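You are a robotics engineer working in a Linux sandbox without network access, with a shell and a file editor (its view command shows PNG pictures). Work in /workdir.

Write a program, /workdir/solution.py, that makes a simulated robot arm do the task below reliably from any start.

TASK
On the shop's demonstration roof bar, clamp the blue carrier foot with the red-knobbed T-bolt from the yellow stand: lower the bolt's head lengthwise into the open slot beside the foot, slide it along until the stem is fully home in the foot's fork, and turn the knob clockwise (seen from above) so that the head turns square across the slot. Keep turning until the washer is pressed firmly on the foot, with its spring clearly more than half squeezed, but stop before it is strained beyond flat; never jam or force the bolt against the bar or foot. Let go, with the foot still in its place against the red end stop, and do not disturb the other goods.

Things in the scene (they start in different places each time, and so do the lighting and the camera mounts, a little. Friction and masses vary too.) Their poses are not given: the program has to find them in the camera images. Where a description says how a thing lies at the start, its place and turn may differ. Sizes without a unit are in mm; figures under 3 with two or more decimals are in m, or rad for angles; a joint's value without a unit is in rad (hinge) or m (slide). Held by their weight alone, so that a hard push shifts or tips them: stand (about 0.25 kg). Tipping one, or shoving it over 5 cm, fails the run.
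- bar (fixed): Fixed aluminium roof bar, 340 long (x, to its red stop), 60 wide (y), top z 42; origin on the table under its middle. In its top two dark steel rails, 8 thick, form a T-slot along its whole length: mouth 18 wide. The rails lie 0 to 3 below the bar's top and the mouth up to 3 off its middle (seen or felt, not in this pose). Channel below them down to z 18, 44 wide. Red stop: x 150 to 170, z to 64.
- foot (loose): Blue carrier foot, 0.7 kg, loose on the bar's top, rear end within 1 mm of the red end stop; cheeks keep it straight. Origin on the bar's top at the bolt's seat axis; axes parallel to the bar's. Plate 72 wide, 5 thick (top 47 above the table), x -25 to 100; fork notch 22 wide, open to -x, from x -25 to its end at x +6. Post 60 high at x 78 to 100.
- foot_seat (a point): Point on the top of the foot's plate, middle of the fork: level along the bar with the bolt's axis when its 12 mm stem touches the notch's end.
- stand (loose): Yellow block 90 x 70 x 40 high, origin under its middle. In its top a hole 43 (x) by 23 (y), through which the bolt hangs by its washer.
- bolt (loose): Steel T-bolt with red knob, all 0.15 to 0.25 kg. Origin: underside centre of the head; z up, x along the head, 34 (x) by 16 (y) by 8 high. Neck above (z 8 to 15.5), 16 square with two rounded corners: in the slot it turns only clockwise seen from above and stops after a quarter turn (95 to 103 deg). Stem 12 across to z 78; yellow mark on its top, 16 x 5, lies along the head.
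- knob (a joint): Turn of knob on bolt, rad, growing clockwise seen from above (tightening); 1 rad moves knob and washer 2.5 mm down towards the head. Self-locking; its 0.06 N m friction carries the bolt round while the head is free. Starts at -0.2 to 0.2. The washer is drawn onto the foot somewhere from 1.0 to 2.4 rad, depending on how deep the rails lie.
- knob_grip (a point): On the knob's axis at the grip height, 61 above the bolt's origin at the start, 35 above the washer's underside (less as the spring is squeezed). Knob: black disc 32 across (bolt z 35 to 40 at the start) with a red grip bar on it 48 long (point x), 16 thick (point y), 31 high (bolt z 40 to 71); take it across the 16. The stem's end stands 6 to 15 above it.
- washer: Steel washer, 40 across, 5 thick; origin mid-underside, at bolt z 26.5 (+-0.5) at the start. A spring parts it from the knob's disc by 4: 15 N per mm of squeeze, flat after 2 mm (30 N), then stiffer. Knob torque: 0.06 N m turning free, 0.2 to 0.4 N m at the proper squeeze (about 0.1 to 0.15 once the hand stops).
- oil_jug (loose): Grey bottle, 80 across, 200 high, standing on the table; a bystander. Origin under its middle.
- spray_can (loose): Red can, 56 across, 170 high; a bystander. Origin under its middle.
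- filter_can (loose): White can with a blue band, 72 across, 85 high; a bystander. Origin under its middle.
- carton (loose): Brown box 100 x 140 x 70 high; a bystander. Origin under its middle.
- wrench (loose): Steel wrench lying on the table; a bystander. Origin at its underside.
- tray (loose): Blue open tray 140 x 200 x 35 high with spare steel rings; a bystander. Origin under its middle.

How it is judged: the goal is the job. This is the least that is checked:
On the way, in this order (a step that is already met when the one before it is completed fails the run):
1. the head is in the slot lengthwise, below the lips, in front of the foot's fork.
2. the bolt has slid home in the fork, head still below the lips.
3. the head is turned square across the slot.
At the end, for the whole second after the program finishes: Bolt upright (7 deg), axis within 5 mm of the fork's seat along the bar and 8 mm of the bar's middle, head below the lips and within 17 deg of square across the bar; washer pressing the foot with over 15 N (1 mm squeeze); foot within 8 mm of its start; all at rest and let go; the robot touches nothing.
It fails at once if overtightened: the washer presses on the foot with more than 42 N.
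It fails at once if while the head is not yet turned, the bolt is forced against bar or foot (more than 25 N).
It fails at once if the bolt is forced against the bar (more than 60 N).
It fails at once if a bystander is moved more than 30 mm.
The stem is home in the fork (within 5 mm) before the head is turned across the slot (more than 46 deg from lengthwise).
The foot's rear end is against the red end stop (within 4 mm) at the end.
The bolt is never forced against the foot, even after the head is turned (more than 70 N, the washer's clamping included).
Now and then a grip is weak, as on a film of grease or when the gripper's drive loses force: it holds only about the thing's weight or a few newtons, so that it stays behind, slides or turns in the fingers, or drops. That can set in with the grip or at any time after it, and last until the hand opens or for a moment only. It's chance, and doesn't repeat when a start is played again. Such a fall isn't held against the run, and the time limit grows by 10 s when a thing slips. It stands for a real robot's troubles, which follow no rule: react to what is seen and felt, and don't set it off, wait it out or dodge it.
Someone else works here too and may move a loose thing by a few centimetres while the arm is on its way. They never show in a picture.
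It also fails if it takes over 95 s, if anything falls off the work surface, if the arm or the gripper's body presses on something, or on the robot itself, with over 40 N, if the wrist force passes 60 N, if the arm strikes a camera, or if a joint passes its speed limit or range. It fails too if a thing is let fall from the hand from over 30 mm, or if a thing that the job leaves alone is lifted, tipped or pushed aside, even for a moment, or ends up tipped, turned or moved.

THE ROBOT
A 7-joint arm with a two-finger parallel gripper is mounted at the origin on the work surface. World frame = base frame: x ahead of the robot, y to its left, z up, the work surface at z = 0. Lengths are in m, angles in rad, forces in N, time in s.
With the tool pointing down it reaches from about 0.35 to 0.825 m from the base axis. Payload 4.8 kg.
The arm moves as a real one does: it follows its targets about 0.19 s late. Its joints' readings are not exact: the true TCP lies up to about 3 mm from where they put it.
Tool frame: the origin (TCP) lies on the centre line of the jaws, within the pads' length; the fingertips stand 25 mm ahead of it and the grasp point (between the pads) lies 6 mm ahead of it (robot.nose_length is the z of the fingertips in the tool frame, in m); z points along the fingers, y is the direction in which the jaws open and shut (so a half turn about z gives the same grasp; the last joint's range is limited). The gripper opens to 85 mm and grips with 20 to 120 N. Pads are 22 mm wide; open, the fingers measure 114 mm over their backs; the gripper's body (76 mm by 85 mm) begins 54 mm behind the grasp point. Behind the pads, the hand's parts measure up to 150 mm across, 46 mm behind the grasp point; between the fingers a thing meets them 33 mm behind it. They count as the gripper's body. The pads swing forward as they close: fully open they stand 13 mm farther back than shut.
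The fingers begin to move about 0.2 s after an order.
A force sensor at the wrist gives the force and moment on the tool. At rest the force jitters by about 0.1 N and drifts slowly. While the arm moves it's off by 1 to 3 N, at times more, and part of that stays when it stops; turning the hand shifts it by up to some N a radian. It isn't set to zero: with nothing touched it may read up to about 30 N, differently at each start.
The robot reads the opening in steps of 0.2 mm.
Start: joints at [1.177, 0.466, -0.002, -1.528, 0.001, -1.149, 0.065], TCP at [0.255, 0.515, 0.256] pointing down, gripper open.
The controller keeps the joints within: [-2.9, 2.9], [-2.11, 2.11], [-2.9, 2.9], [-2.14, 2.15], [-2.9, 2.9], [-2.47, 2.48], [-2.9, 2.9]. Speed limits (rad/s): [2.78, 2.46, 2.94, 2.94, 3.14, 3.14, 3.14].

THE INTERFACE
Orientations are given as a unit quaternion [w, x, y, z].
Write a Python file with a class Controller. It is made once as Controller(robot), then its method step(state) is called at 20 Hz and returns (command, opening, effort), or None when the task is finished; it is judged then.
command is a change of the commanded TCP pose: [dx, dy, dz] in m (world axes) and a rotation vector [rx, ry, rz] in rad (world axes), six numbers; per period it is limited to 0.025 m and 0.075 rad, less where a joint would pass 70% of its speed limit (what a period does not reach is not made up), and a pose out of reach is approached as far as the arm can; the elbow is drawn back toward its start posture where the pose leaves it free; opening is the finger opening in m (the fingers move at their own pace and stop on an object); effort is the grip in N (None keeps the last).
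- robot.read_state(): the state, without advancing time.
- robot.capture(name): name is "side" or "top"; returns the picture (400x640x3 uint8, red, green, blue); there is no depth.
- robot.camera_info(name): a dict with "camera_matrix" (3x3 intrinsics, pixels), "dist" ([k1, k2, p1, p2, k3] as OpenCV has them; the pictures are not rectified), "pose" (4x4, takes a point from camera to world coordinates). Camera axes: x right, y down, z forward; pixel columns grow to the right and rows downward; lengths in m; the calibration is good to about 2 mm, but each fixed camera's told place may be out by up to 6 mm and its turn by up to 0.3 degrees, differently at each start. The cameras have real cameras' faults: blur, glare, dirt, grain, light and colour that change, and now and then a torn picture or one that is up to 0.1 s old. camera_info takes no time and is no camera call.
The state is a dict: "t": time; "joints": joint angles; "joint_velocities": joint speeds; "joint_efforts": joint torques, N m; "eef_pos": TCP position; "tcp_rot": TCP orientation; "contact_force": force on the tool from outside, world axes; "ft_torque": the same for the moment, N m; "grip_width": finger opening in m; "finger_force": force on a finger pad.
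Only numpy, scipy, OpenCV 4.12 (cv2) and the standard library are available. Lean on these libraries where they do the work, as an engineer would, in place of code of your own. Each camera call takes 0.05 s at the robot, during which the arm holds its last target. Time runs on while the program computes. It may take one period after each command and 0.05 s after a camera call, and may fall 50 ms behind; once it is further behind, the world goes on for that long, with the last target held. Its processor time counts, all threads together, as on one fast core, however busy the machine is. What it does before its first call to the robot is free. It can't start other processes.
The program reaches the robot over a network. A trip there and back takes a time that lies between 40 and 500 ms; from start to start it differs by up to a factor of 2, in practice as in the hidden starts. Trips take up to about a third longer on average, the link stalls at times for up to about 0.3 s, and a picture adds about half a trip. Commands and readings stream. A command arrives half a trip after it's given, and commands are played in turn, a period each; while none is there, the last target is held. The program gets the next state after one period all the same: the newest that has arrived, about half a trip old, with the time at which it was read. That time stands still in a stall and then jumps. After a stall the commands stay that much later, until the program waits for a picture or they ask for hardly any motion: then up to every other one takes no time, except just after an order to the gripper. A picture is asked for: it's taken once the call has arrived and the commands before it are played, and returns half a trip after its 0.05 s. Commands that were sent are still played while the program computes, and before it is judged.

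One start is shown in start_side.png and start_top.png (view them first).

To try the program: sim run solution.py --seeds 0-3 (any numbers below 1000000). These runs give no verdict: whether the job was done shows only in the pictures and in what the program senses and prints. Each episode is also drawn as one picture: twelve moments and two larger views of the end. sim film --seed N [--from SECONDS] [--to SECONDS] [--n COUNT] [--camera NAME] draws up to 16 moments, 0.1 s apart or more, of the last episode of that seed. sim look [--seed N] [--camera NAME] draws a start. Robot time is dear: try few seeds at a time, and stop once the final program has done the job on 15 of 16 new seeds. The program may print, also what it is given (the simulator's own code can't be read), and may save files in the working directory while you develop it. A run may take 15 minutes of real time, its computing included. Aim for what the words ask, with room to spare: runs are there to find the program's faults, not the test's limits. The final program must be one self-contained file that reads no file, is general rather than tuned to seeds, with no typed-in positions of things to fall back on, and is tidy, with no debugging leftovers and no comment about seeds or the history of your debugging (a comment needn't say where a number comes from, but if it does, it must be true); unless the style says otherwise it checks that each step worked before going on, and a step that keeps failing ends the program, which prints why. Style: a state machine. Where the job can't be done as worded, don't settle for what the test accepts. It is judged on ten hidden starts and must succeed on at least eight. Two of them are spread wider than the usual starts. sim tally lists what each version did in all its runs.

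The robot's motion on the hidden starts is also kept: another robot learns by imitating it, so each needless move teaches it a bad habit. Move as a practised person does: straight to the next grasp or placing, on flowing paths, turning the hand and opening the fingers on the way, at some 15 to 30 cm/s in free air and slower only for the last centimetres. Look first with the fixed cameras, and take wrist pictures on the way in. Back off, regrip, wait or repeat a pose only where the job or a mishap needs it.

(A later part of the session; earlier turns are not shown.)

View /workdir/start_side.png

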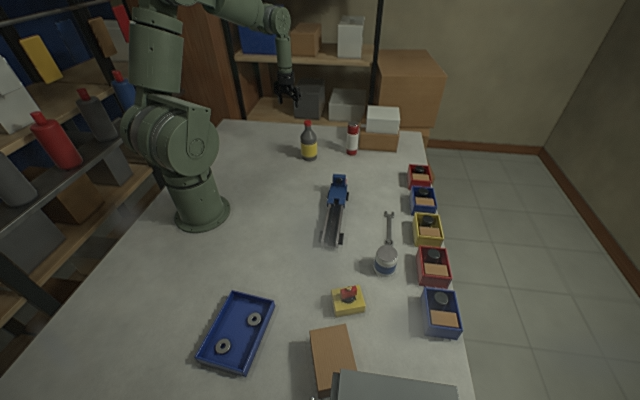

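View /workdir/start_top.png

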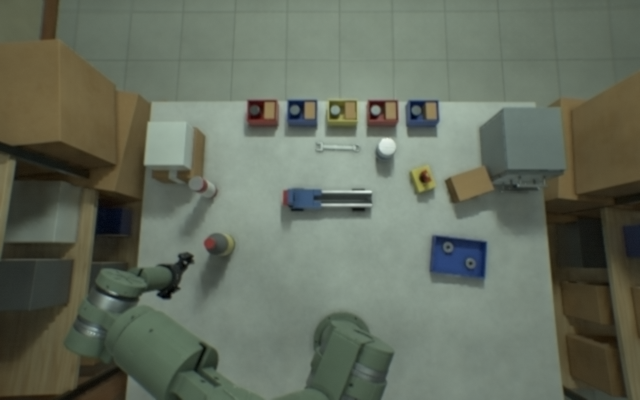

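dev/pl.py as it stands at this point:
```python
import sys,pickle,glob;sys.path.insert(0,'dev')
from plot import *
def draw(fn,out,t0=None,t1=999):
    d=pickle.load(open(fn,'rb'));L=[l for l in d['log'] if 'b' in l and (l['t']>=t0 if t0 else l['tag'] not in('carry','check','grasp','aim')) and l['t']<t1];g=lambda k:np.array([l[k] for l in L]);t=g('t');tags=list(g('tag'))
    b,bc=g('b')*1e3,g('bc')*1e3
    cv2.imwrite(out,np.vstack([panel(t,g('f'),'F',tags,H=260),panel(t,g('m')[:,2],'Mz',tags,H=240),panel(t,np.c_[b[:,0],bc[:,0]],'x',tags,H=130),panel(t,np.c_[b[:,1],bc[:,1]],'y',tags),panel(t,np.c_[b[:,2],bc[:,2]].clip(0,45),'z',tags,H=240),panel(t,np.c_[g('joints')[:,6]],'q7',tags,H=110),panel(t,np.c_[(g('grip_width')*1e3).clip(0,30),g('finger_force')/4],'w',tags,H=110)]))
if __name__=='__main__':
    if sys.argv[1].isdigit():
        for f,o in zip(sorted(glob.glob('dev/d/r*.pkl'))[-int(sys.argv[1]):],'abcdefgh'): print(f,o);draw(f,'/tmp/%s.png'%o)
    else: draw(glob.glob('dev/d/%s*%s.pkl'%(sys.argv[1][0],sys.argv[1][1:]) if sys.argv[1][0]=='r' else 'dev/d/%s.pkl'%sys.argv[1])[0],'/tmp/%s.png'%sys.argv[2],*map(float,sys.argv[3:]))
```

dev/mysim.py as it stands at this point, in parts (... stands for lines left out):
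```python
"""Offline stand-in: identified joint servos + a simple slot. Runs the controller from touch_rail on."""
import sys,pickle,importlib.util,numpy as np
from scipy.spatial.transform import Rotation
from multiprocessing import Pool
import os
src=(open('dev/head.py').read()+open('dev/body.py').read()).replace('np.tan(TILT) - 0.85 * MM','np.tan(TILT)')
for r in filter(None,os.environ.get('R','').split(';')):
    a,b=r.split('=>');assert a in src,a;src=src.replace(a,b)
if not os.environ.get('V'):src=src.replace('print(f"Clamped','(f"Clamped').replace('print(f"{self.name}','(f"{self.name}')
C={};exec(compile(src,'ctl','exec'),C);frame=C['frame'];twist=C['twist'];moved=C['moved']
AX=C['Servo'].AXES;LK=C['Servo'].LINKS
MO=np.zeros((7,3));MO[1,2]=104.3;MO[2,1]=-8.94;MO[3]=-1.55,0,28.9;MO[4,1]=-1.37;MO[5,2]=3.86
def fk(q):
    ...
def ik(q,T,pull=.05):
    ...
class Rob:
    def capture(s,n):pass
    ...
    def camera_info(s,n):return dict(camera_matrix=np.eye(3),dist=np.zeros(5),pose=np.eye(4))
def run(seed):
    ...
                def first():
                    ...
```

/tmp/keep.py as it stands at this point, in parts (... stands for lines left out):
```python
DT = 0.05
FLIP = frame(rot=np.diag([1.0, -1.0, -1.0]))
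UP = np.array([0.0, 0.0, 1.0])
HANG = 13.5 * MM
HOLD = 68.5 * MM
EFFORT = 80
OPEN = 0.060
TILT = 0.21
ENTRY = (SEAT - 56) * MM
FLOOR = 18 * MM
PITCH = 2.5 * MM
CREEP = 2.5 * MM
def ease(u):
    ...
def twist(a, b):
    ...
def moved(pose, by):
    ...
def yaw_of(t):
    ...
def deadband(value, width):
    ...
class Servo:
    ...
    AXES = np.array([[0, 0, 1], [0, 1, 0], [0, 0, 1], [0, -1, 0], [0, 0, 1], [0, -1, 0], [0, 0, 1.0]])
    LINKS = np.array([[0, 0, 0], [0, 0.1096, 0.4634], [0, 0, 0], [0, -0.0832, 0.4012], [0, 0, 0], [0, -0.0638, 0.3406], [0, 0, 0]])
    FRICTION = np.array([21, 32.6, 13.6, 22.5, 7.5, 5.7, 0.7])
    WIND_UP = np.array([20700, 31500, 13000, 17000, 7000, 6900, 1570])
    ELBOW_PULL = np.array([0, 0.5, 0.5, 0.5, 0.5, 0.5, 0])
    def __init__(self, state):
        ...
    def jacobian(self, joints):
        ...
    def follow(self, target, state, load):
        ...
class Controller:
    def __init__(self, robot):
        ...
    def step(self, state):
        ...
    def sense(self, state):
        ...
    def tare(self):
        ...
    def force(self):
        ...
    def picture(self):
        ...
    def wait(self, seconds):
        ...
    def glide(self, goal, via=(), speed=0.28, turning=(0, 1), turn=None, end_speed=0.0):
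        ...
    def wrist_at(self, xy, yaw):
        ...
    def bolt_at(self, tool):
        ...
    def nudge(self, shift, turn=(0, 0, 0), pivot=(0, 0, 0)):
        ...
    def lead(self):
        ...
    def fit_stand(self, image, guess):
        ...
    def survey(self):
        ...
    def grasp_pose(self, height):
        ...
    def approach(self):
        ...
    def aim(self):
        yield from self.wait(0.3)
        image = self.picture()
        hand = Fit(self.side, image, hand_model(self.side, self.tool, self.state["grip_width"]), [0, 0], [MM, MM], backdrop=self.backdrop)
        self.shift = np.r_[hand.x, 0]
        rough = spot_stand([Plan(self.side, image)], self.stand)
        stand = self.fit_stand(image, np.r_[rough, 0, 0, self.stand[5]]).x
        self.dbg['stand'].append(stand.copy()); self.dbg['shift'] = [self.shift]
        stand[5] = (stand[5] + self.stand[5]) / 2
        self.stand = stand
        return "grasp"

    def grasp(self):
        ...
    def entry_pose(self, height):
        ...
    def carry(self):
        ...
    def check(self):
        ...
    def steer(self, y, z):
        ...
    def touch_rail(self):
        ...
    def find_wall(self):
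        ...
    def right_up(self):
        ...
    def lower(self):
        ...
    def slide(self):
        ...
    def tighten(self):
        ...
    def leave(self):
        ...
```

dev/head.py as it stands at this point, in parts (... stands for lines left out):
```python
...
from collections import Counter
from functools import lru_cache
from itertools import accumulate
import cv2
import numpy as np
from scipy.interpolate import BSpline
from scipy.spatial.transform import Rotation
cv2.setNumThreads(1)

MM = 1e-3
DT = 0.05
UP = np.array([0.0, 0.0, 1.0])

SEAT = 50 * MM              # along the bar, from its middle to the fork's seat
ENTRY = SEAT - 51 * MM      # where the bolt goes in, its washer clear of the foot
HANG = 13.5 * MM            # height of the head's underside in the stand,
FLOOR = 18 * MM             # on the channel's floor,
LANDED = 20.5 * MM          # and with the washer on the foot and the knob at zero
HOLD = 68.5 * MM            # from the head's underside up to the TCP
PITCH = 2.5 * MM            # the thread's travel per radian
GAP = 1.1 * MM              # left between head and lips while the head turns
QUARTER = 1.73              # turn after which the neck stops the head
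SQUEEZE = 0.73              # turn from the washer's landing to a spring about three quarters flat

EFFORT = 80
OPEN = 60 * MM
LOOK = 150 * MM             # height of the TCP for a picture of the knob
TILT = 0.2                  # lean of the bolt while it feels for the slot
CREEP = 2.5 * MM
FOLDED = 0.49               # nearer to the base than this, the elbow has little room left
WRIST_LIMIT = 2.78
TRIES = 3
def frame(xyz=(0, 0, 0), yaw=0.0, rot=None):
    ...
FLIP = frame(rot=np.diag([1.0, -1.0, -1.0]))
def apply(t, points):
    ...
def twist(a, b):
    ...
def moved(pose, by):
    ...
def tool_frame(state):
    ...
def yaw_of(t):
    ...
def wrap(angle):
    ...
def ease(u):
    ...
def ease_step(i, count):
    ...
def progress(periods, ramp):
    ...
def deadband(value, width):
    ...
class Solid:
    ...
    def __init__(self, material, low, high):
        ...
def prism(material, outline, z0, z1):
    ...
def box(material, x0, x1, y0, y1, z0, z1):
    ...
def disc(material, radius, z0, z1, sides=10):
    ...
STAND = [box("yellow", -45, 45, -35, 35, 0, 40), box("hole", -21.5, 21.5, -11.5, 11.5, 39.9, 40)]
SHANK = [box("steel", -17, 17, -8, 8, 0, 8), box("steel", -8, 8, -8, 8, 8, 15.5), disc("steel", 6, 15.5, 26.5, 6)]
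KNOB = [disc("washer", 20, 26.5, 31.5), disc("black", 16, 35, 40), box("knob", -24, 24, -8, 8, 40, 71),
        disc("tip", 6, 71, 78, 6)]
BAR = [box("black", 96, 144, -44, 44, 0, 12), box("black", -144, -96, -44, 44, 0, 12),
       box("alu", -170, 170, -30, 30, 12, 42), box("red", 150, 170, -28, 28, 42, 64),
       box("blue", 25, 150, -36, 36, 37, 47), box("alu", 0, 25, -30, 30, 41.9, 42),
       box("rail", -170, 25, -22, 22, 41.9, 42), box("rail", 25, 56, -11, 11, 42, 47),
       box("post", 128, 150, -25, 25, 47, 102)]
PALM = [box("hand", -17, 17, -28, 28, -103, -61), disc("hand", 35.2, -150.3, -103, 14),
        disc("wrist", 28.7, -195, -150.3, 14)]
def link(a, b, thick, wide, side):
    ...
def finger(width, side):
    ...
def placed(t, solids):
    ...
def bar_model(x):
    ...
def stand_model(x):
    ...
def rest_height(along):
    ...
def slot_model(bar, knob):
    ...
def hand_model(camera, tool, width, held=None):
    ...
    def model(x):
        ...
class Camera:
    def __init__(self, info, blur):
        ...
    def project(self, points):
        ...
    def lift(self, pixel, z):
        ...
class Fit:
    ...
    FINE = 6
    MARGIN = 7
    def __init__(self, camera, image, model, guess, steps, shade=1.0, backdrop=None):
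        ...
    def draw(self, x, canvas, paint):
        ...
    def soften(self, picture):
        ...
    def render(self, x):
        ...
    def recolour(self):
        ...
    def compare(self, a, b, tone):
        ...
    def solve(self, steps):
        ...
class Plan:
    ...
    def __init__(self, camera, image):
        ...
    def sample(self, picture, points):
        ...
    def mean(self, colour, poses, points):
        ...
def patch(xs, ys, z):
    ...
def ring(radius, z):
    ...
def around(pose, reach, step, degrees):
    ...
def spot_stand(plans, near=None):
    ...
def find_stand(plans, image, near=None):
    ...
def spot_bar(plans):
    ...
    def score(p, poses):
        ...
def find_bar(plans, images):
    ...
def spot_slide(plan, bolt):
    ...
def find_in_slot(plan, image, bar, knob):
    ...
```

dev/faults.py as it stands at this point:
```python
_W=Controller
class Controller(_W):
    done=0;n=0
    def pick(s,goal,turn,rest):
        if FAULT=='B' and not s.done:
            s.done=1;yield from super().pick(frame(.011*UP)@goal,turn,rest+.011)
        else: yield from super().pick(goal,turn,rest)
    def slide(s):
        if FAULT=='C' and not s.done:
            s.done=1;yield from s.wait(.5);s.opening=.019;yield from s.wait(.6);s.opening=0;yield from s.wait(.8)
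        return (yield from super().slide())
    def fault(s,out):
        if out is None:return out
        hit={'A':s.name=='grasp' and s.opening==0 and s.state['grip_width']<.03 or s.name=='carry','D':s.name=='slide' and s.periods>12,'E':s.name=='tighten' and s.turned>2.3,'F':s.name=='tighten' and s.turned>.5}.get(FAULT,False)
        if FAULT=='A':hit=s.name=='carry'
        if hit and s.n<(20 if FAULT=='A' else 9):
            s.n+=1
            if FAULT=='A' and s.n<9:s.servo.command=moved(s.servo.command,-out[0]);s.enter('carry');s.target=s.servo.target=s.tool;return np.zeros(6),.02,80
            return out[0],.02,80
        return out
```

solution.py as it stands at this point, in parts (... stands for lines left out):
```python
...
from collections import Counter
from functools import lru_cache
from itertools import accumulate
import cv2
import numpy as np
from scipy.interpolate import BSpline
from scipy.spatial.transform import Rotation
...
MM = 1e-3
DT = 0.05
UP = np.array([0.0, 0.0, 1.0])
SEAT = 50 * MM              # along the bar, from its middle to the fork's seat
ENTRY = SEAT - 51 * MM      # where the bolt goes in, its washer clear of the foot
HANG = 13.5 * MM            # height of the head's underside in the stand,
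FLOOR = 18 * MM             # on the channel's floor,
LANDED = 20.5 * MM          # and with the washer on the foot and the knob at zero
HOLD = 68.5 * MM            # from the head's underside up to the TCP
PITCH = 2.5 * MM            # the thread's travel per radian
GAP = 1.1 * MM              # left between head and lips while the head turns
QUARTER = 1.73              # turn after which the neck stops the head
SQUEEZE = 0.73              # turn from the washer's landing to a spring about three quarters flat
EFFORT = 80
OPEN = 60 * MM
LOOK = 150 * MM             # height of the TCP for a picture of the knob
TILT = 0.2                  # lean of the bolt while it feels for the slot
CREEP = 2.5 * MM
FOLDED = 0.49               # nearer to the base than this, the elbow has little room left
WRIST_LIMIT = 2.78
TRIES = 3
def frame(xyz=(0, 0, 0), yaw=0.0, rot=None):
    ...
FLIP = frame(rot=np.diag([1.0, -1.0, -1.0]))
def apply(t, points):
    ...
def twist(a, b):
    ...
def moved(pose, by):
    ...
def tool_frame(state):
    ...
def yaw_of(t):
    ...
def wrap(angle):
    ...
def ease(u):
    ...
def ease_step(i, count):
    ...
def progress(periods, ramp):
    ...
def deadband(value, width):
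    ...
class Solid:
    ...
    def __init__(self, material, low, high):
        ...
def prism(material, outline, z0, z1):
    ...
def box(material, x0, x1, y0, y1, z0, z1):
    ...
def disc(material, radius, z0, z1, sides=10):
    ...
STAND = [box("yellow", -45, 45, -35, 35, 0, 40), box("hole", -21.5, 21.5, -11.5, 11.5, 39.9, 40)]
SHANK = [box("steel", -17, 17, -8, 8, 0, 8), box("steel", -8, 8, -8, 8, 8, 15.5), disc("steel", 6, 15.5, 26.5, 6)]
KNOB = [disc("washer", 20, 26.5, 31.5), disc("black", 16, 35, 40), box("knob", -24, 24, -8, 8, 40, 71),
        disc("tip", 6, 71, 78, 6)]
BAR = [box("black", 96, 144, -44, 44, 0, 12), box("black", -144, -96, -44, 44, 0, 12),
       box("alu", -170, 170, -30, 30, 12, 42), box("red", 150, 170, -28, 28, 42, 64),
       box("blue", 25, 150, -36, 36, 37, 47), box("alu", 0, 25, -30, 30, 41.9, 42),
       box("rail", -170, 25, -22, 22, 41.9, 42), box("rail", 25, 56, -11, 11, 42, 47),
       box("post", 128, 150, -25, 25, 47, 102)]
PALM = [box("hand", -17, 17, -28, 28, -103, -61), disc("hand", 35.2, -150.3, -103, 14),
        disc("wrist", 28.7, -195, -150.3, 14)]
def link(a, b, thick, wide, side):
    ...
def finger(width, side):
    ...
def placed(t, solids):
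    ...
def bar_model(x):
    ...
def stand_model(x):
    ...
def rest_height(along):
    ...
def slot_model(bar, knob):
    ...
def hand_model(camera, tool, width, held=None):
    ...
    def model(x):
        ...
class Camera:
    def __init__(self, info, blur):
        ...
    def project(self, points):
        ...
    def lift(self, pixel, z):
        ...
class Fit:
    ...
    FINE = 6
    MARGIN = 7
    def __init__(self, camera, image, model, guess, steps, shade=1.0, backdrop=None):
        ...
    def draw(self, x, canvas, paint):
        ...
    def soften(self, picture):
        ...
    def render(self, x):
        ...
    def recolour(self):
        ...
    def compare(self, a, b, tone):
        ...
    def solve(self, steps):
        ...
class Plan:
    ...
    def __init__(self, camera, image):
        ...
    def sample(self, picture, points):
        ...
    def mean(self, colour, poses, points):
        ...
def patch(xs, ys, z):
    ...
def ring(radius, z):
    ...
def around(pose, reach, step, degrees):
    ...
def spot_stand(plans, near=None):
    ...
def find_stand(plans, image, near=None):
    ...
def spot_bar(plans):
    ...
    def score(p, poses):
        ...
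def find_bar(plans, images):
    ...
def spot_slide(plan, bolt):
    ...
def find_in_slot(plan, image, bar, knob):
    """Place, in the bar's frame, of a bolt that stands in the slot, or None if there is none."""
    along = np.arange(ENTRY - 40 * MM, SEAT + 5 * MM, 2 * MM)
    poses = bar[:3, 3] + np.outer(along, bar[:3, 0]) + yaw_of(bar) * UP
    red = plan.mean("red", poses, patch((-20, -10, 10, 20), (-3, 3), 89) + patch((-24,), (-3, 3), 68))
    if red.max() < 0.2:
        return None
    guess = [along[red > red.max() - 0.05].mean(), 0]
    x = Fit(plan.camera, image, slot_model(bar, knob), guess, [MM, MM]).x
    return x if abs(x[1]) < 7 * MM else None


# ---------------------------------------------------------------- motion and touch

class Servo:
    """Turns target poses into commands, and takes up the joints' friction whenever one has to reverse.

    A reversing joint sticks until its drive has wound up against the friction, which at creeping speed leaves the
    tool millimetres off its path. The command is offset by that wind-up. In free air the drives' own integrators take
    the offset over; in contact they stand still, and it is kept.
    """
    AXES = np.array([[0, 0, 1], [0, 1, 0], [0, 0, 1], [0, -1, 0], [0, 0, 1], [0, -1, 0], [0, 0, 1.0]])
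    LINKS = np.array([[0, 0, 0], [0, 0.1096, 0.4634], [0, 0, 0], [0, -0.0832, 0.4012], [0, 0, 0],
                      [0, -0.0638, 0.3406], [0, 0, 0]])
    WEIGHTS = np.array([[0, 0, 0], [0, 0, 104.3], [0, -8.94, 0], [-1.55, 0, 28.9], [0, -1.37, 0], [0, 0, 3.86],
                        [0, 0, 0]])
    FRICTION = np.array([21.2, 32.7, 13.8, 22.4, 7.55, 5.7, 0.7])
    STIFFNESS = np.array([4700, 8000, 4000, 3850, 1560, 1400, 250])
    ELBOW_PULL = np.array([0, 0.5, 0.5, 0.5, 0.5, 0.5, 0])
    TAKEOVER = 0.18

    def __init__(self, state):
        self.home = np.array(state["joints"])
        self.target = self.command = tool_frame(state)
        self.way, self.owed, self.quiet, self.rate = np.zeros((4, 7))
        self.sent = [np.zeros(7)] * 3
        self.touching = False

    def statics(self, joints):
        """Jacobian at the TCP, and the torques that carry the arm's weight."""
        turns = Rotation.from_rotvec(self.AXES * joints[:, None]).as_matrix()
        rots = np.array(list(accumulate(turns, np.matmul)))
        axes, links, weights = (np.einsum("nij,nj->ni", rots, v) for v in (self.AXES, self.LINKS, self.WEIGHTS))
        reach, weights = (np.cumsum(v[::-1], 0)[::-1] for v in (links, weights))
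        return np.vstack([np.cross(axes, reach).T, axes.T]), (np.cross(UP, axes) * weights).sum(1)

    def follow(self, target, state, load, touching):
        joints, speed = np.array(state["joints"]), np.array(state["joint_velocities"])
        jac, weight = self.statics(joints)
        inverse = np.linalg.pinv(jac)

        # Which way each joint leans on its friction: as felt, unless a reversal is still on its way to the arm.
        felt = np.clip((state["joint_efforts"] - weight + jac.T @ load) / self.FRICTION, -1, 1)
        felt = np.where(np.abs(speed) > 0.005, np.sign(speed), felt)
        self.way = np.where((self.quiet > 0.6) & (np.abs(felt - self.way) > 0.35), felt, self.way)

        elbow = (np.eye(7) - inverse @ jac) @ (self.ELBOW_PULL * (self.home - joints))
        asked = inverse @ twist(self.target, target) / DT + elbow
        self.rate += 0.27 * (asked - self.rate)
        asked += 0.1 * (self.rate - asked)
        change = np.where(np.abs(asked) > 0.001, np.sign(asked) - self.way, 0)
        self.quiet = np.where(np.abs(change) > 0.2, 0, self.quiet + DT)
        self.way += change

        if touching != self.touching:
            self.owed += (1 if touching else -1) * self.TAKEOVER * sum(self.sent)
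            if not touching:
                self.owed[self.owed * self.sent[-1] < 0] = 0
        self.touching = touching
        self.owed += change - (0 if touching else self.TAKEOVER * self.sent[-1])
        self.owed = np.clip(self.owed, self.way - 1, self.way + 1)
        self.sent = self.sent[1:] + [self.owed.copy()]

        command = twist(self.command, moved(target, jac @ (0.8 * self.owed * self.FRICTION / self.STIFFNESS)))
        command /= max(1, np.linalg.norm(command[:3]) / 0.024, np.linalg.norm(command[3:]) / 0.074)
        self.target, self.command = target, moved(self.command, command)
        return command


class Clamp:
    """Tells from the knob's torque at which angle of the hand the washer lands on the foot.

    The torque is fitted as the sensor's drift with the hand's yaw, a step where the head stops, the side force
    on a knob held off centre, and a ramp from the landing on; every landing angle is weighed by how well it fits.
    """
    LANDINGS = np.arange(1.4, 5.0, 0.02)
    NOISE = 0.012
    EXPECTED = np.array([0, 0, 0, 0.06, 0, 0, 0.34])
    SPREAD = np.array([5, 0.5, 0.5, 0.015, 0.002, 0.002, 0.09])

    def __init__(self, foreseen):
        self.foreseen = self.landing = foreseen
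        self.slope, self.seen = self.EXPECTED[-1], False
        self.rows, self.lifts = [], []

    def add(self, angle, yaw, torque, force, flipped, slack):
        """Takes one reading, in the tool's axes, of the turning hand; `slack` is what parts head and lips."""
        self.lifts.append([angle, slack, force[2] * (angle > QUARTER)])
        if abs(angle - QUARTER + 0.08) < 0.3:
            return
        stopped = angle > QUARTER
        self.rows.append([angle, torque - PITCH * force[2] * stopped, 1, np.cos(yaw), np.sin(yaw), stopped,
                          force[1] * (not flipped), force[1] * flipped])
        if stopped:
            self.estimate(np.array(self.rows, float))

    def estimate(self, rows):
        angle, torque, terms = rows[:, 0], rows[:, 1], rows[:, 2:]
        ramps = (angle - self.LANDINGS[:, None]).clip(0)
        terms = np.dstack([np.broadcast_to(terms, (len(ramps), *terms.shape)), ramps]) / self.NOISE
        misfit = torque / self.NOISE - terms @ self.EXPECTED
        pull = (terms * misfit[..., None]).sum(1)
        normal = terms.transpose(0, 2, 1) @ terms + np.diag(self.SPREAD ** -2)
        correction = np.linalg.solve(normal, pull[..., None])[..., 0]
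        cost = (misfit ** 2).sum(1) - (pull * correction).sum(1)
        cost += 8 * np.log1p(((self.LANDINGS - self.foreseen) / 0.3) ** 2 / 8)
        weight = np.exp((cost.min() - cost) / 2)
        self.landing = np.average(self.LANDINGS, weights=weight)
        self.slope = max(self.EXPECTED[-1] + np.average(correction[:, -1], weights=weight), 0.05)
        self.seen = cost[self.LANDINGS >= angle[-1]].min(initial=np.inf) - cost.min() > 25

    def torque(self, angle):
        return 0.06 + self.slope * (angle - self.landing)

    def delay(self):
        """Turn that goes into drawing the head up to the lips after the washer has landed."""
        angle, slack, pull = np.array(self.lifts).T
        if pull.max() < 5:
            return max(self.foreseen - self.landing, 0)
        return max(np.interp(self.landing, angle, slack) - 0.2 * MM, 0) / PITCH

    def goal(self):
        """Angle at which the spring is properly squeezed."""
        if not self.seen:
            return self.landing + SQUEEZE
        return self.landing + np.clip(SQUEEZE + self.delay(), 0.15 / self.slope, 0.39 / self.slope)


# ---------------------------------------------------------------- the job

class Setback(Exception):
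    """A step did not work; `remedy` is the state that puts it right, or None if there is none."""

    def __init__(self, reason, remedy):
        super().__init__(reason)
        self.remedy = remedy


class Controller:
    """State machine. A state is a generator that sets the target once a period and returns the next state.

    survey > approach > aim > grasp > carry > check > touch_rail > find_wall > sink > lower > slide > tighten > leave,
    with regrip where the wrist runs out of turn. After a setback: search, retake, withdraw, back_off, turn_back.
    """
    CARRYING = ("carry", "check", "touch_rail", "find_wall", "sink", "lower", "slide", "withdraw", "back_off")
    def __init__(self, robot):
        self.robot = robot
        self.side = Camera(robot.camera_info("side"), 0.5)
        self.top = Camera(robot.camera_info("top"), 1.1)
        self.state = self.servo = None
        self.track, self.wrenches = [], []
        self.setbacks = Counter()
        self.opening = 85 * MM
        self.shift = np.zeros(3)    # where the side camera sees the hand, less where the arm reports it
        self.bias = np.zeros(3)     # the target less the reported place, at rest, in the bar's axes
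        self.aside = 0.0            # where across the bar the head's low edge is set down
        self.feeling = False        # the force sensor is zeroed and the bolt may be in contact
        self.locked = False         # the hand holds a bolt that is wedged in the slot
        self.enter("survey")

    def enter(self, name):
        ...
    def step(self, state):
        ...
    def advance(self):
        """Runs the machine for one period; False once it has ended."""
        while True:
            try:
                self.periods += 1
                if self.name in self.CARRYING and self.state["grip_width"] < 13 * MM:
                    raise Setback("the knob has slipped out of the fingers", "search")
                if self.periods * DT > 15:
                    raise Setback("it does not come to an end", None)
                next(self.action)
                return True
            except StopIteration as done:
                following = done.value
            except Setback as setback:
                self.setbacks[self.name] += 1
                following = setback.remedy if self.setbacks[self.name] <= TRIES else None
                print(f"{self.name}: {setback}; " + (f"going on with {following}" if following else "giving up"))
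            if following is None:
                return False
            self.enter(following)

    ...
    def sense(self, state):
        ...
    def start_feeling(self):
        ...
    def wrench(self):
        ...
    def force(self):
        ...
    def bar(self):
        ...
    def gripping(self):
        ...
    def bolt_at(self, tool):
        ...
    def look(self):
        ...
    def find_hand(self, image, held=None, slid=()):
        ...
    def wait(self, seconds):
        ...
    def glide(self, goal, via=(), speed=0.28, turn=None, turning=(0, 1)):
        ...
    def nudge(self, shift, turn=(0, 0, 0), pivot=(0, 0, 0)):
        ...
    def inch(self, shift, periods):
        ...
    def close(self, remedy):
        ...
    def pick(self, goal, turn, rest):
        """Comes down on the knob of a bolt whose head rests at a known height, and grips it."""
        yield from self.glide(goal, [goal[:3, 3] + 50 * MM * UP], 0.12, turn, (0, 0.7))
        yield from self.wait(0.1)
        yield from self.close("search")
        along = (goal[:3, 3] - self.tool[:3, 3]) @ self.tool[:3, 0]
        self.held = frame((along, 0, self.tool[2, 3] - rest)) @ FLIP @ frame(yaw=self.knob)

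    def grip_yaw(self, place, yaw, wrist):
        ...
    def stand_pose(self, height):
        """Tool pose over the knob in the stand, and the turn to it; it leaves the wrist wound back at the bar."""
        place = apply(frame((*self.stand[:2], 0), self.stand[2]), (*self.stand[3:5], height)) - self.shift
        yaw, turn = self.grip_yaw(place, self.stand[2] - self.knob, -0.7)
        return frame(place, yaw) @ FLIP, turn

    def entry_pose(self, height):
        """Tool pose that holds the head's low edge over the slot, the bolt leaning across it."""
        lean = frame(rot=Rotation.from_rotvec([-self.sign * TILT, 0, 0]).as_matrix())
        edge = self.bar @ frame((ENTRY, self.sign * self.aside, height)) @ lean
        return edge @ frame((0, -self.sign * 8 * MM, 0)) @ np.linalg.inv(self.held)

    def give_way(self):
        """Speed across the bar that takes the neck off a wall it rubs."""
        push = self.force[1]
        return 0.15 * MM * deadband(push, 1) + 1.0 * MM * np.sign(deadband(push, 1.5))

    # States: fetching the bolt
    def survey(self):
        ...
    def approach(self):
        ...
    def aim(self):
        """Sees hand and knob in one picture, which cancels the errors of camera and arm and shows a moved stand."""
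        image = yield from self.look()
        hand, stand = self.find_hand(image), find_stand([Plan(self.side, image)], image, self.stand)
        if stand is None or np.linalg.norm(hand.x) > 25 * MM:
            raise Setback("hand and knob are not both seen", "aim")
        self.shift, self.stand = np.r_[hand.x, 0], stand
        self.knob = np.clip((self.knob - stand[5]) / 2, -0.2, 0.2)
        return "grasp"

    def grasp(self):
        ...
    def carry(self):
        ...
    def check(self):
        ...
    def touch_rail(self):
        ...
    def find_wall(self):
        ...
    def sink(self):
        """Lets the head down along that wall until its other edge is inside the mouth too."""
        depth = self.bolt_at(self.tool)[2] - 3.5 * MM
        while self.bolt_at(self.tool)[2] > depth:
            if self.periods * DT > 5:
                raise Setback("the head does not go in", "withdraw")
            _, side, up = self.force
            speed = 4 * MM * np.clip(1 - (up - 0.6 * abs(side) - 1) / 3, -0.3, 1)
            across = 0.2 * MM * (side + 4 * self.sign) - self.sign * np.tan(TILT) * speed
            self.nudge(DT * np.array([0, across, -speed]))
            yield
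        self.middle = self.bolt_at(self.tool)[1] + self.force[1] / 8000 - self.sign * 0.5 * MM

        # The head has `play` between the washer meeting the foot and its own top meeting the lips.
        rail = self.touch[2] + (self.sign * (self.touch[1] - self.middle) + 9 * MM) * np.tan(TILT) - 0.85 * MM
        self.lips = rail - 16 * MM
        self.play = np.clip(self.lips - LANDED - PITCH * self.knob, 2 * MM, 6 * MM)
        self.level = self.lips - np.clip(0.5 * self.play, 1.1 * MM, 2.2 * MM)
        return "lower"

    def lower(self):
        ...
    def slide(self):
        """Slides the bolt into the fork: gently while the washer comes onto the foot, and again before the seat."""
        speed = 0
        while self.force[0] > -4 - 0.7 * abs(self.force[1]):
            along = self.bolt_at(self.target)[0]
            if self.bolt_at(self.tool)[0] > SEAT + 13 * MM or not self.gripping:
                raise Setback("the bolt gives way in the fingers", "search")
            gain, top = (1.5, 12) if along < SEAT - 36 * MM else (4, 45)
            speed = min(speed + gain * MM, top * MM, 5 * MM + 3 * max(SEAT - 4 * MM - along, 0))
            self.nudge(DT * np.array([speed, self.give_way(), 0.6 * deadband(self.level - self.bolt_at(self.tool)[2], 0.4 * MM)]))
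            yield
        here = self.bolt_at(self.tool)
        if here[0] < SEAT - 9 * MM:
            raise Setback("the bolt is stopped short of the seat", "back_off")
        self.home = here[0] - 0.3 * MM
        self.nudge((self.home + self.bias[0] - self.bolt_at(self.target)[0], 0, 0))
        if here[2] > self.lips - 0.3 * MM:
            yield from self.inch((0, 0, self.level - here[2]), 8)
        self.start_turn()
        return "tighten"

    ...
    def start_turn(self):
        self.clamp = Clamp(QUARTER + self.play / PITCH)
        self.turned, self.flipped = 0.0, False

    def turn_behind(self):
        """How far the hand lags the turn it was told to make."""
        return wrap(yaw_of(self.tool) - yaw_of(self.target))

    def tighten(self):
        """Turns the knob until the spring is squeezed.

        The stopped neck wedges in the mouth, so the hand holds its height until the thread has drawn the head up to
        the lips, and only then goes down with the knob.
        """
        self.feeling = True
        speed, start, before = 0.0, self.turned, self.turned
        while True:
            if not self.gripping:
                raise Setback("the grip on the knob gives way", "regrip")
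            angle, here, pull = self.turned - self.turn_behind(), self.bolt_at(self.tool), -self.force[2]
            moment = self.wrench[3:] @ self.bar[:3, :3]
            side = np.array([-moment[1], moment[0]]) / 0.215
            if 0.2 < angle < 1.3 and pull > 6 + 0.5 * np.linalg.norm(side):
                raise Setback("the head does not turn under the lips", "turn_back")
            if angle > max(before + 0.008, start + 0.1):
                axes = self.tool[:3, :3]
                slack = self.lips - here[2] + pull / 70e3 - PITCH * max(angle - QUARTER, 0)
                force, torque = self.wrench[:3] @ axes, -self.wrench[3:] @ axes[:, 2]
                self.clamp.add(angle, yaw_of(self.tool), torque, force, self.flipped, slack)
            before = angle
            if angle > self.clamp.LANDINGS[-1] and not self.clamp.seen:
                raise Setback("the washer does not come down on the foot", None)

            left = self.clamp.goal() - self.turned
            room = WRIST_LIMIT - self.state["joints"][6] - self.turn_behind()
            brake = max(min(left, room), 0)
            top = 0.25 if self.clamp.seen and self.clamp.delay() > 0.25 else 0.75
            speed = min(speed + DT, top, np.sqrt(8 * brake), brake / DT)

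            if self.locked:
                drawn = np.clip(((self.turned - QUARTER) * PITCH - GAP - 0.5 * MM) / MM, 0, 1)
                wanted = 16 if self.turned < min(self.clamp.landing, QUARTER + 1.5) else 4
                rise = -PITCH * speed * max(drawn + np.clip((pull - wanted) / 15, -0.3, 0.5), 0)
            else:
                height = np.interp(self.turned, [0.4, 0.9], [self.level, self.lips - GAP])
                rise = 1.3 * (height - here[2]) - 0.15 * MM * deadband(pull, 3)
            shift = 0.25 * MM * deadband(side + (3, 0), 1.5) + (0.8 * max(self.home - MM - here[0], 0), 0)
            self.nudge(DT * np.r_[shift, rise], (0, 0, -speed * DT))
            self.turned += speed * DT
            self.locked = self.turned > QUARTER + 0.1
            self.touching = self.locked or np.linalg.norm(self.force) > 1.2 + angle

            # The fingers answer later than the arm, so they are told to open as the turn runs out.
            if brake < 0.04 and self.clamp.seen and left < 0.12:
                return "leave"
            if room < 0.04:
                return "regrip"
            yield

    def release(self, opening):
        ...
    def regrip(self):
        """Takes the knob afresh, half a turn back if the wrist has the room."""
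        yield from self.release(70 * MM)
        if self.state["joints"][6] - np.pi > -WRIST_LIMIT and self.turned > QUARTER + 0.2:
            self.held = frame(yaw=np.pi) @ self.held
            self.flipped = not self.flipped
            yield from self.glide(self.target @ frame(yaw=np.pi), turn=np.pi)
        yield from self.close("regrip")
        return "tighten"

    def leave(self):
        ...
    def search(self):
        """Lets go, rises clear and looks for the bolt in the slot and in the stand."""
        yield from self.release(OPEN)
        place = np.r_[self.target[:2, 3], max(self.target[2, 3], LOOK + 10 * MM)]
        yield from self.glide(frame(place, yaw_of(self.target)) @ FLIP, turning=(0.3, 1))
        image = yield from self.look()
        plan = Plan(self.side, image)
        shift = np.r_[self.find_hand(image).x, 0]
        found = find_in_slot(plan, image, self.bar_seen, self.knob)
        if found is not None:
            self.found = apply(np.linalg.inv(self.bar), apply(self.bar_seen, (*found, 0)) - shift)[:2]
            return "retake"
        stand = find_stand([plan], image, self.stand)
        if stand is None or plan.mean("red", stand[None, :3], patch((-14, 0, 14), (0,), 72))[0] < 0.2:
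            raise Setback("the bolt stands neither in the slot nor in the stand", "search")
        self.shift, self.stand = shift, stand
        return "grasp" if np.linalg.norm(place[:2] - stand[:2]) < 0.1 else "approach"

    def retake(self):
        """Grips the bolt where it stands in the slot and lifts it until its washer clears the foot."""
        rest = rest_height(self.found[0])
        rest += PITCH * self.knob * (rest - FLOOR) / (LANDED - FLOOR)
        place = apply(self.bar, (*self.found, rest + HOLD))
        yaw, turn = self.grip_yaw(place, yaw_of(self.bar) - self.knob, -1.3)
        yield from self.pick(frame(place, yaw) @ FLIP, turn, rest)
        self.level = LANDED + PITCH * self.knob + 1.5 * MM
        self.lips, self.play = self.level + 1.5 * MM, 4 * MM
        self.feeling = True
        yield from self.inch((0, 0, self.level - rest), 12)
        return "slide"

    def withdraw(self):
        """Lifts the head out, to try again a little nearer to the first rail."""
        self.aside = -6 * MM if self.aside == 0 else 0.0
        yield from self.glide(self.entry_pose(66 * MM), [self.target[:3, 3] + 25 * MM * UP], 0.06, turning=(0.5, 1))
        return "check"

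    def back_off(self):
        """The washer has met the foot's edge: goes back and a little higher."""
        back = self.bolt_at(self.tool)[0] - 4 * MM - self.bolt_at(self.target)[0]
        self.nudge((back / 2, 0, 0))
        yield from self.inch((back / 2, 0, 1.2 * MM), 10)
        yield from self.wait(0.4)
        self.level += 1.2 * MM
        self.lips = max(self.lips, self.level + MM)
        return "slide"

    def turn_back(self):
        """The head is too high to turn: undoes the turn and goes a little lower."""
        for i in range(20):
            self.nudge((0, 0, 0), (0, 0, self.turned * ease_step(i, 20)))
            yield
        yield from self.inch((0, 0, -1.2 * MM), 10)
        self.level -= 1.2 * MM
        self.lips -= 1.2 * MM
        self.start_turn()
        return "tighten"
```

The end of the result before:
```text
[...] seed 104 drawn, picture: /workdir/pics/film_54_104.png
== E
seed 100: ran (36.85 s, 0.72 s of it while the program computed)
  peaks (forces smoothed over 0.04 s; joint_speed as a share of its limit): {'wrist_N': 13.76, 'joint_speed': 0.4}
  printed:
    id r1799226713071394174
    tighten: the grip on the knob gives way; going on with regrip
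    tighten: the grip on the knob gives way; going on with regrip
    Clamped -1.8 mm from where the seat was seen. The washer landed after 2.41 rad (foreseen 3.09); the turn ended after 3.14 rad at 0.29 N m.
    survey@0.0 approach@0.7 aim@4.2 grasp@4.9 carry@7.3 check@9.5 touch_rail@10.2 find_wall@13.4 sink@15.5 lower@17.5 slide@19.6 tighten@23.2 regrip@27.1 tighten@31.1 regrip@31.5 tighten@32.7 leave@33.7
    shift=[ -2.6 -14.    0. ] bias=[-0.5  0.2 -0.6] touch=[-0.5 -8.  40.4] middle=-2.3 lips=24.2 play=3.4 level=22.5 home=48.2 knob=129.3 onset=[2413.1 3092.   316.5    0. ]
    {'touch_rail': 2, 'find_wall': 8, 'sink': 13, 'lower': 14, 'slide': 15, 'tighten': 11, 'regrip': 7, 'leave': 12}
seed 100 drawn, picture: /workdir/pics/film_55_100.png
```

```bash
cd /workdir; export OMP_NUM_THREADS=1; python3 dev/pl.py r7740318201 a 19; python3 - <<'E'
import pickle,glob,sys,numpy as np
sys.path.insert(0,'.');from solution import *
d=pickle.load(open(glob.glob('dev/d/r*7740318201.pkl')[0],'rb'));S=Camera(d['info']['side'],.5);bar=d['bar'];c=[]
for p in d['pics']:
    if p[3]=='search':
        u,v=S.project(apply(bar,(.02,0,.08))).astype(int);c.append(cv2.resize(p[1][v-45:v+35,u-40:u+40,::-1],None,fx=8,fy=8,interpolation=cv2.INTER_CUBIC))
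        print(find_in_slot(Plan(S,p[1]),p[1],bar,.036),Fit(S,p[1],hand_model(S,tool_frame(p[2]),p[2]['grip_width']),[0,0],[MM]*2,backdrop=d['pics'][0][1]).x,d['dbg']['shift'])
cv2.imwrite('/tmp/y.png',np.hstack(c))
E
```

View /tmp/a.png

View /tmp/y.png

```text
[0.01184644 0.00295709] [-0.00671294 -0.00460214] [-0.00584544 -0.00408213  0.        ]
[0.02186991 0.00404215] [-0.00671004 -0.00682406] [-0.00584544 -0.00408213  0.        ]
```

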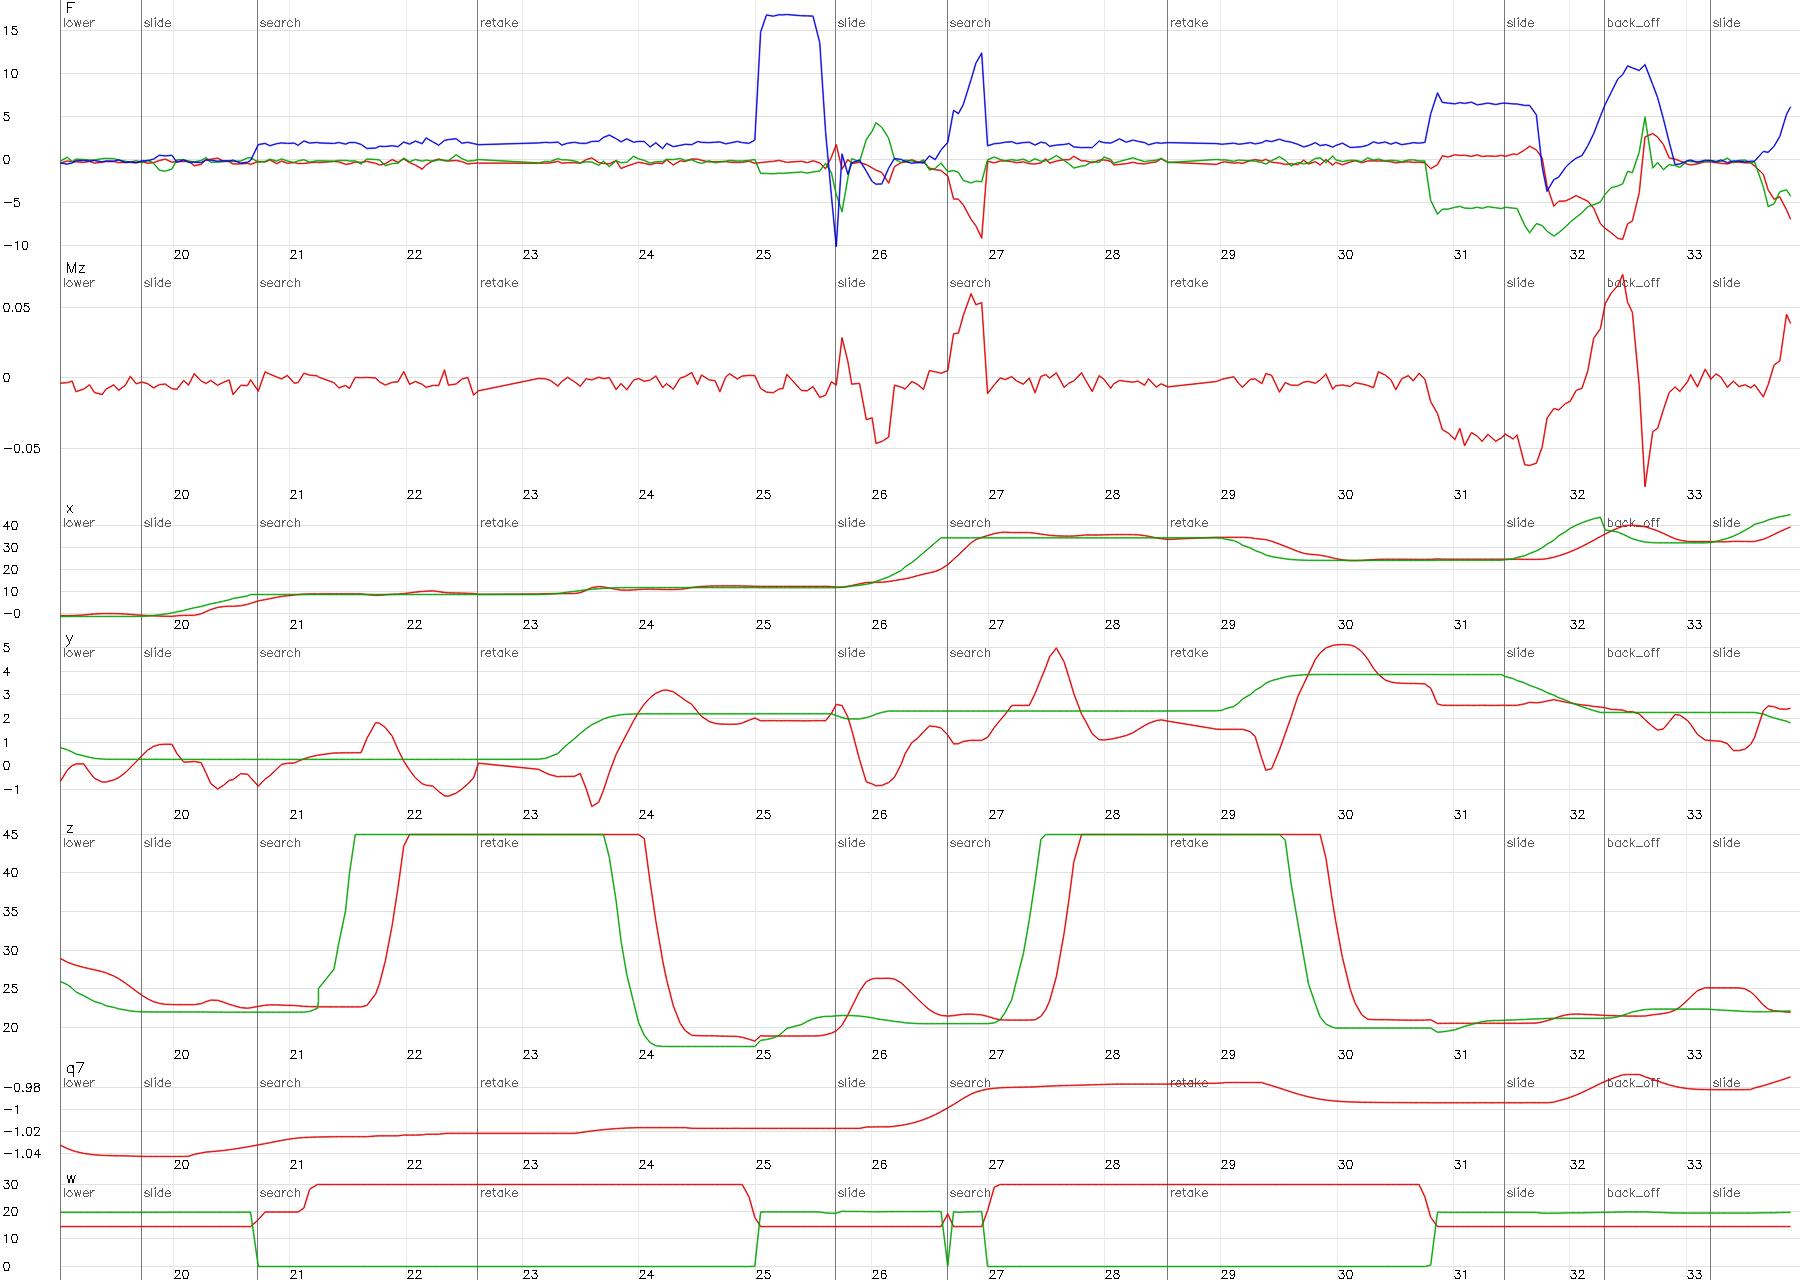

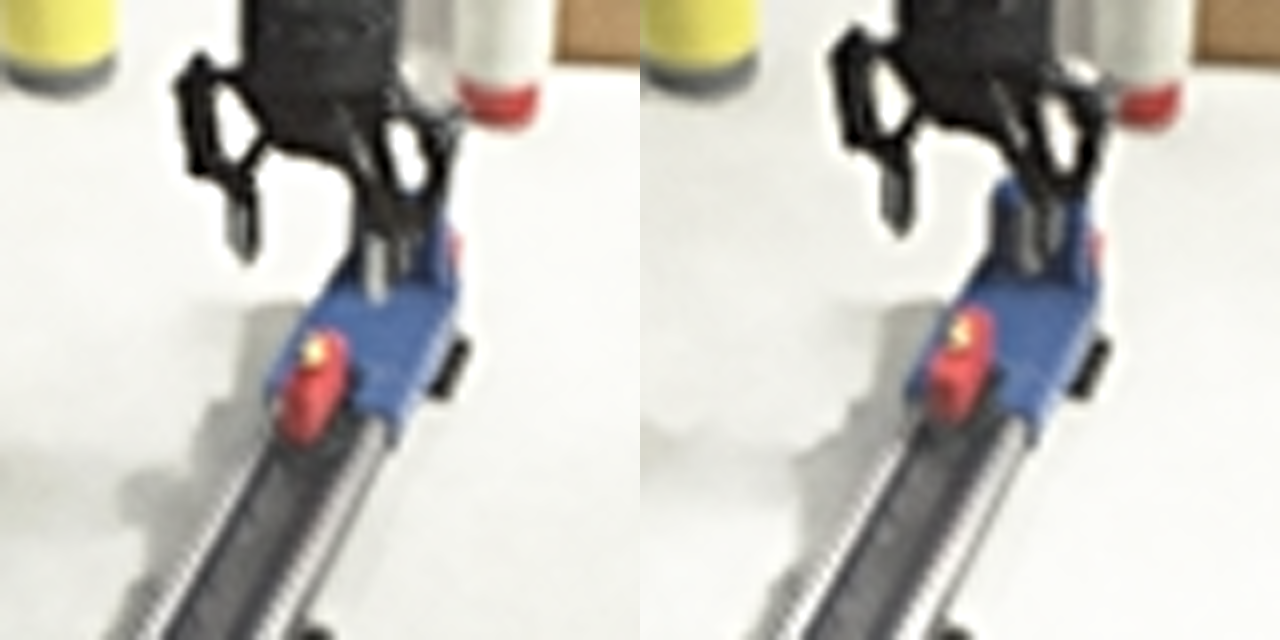

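```bash
cd /workdir; export OMP_NUM_THREADS=1; python3 - <<'E'
s=open('dev/body.py').read()
def rep(a,b):
    global s
    assert a in s,a
    s=s.replace(a,b)
def between(a,b,new):
    global s
    i=s.index(a);j=s.index(b,i) if b else len(s)
    s=s[:i]+new+s[j:]
between("    def delay(self):","# ---------------------------------------------------------------- the job",'''    def delay(self):
        """Turn that goes into drawing the head up to the lips after the washer has landed.

        The hand's height tells it, unless the knob has slid in the fingers; then the landing comes too early for
        the depth at which the rails were felt.
        """
        slack = np.interp(self.landing, *np.transpose(self.slacks))
        early = self.foreseen - self.landing
        return max((slack - 0.2 * MM) / PITCH, min(early, 2 * (early - 0.25)), 0)

    def goal(self):
        """Angle at which the spring is properly squeezed."""
        if not self.seen:
            return self.landing + SQUEEZE
        return self.landing + max(SQUEEZE, np.clip(SQUEEZE + self.delay(), 0.15 / self.slope, 0.24 / self.slope))


''')
rep("self.rows, self.lifts = [], []","self.rows, self.slacks = [], []")
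rep("self.lifts.append([angle, slack, force[2] * (angle > QUARTER)])","self.slacks.append([angle, slack])")
rep("top = 0.25 if","top = 0.2 if")
rep("self.periods * DT > 15","self.periods * DT > 25")
rep("""                self.setbacks[self.name] += 1
                following = setback.remedy if self.setbacks[self.name] <= TRIES else None""","""                self.setbacks[str(setback)] += 1
                following = setback.remedy if self.setbacks[str(setback)] <= TRIES else None""")
rep("""        yield from self.glide(goal, [goal[:3, 3] + 50 * MM * UP], 0.12, turn, (0, 0.7))""","""        above = goal[:3, 3] + 0.75 * (self.target[2, 3] - goal[2, 3]) * UP
        yield from self.glide(goal, [above], 0.12, turn, (0, 0.7))""")
rep("self.shift, self.stand = np.r_[hand.x, 0], stand\n","self.shift = self.knob_shift = np.r_[hand.x, 0]\n        self.stand = stand\n")
rep("(*self.stand[3:5], height)) - self.shift","(*self.stand[3:5], height)) - self.knob_shift")
rep("""        self.shift = np.zeros(3)    # where the side camera sees the hand, less where the arm reports it
""","""        self.shift = np.zeros(3)    # where the side camera last saw the hand, less where the arm reported it
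        self.knob_shift = self.shift    # the same as seen at the stand, used for every grip on the knob
""")
rep("""        self.feeling = False        # the force""","""        self.middle = None          # the mouth's middle across the bar, once it has been felt
        self.play = 3.5 * MM        # the bolt's room in height, from washer on the foot to head under the lips
        self.feeling = False        # the force""")
between("        # The head has `play`","        return \"lower\"","""        rail = self.touch[2] + (self.sign * (self.touch[1] - self.middle) + 9 * MM) * np.tan(TILT) - 0.85 * MM
        lips = rail - 16 * MM
        self.play = 2 * MM if self.doubt else np.clip(lips - LANDED - PITCH * self.knob, 2 * MM, 6 * MM)
        self.set_level(lips)
""")
rep("    def give_way(self):",'''    def set_level(self, lips):
        """Chooses the height to slide at, given the height at which the head would meet the lips."""
        self.lips, self.level = lips, lips - np.clip(self.play / 2, GAP, 2.2 * MM)

    def give_way(self):''')
rep("while self.force[0] > -4 - 0.7 * abs(self.force[1]):","while self.force[0] > -4 - 0.6 * np.linalg.norm(self.force[1:]):")
rep("""            along = self.bolt_at(self.target)[0]
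            if self.bolt_at(self.tool)[0] > SEAT""","""            along, here = self.bolt_at(self.target)[0], self.bolt_at(self.tool)
            if here[0] > SEAT""")
rep("(1.5, 12) if along < SEAT - 36 * MM","(1.5, 8) if along < SEAT - 35 * MM")
rep("            self.nudge(DT * np.array([speed, self.give_way(), 0.6 * deadband(self.level - self.bolt_at(self.tool)[2], 0.4 * MM)]))","""            rise = 0.6 * deadband(self.level - here[2], 0.4 * MM) + 0.15 * MM * max(self.force[2] - 3, 0)
            self.nudge(DT * np.array([speed, self.give_way(), rise]))""")
rep("""        if self.state["joints"][6] - np.pi > -WRIST_LIMIT and self.turned > QUARTER + 0.2:""","""        if self.room() < min(self.clamp.goal() - self.turned, 1.0):""")
rep("half a turn back if the wrist has the room.","half a turn back if the wrist is running out of turn.")
rep("""            left = self.clamp.goal() - self.turned
            room = WRIST_LIMIT - self.state["joints"][6] - self.turn_behind()
""","""            left, room = self.clamp.goal() - self.turned, self.room()
""")
rep("    def tighten(self):",'''    def room(self):
        return WRIST_LIMIT - self.state["joints"][6] - self.turn_behind()

    def tighten(self):''')
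between("        shift = np.r_[self.find_hand(image).x, 0]","        stand = find_stand([plan]","""        found = find_in_slot(plan, image, self.bar_seen, self.knob)
        if found is not None:
            along, across, _ = apply(np.linalg.inv(self.bar), apply(self.bar_seen, (*found, 0)) - self.knob_shift)
            self.found = along, across if self.middle is None else self.middle
            return "retake"
""")
rep("self.shift, self.stand = shift, stand","self.stand = stand")
rep("""        self.level = LANDED + PITCH * self.knob + 1.5 * MM
        self.lips, self.play = self.level + 1.5 * MM, 4 * MM
        self.feeling = True
        yield from self.inch((0, 0, self.level - rest), 12)
""","""        self.set_level(LANDED + PITCH * self.knob + self.play)
        self.feeling = True
        yield from self.inch((0, 0, self.level + self.bias[2] - self.bolt_at(self.target)[2]), 12)
        yield from self.wait(0.6)
""")
rep("""        yield from self.pick(frame(place, yaw) @ FLIP, turn, rest)
""","""        self.zero = self.wrenches[-1] - np.r_[WEIGHT * UP, 0, 0, 0]
        yield from self.pick(frame(place, yaw) @ FLIP, turn, rest)
""")
between("    def back_off(self):","    def turn_back",'''    def back_off(self):
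        """The washer has met the foot's edge, so the bolt hangs too low: sets it down in front of the foot."""
        self.nudge((self.bolt_at(self.tool)[0] - 2 * MM - self.bolt_at(self.target)[0], 0, 0))
        yield from self.inch((ENTRY - self.bolt_at(self.target)[0], 0, 0), 16)
        yield from self.release(40 * MM)
        yield from self.wait(0.2)
        self.found = ENTRY, self.middle if self.middle is not None else self.bolt_at(self.tool)[1]
        return "retake"

''')
rep('"slide", "withdraw", "back_off")','"slide", "withdraw")')
open('dev/body.py','w').write(s)
s=open('dev/head.py').read()
rep("ENTRY = SEAT - 51 * MM","ENTRY = SEAT - 48 * MM")
rep("\nEFFORT = 80","WEIGHT = 2.0                # of the bolt\n\nEFFORT = 80")
open('dev/head.py','w').write(s)
s=open('dev/wrap.py').read();rep("c.lifts","c.slacks");open('dev/wrap.py','w').write(s)
s=open('dev/faults.py').read()
rep("        if hit and s.n<","        if s.setbacks:hit=False\n        if hit and s.n<");open('dev/faults.py','w').write(s)
E
sh dev/mk; python3 dev/mysim.py 0-95 none q; GREASE=1 python3 dev/mysim.py 0-47 none q; SLID=2 python3 dev/mysim.py 0-47 none q;  SLID=1 python3 dev/mysim.py 0-47 none q
```

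```text
None 
  sb 1 gap [0.5 1.  2.1] peak [12.2 14.7 18.2] z [-0.5  0.5] [-0.1  0.6] p2 [22. 30. 38.] fw 29 sq [0.6  1.75 1.95] x -2.1 t 20.8 {'find_wall': 9, 'lower': 10, 'sink': 9, 'slide': 1}
None 
  sb 0 gap [0.5 1.1 2.1] peak [12.2 14.7 18.2] z [-0.3  0.4] [-0.   0.6] p2 [11. 15. 19.] fw 54 sq [0.79 1.45 2.8 ] x -1.4 t 20.6 {'find_wall': 5, 'lower': 5, 'sink': 5}
None 
  sb 0 gap [0.7 1.1 1.4] peak [13.  18.6 23.3] z [-1.1 -0.4] [-0.   2.2] p2 [24. 31. 37.] fw 38 sq [1.33 1.78 2.28] x -2.3 t 21.0 {'lower': 3, 'find_wall': 7, 'sink': 3, 'touch_rail': 2}
None 
  sb 0 gap [0.8 1.1 1.5] peak [12.9 15.1 16.2] z [-1.  -0.5] [-0.1  0.6] p2 [23. 31. 37.] fw 33 sq [1.36 1.75 2.11] x -1.0 t 20.4 {'lower': 6, 'sink': 5, 'find_wall': 3, 'tighten': 1}
```

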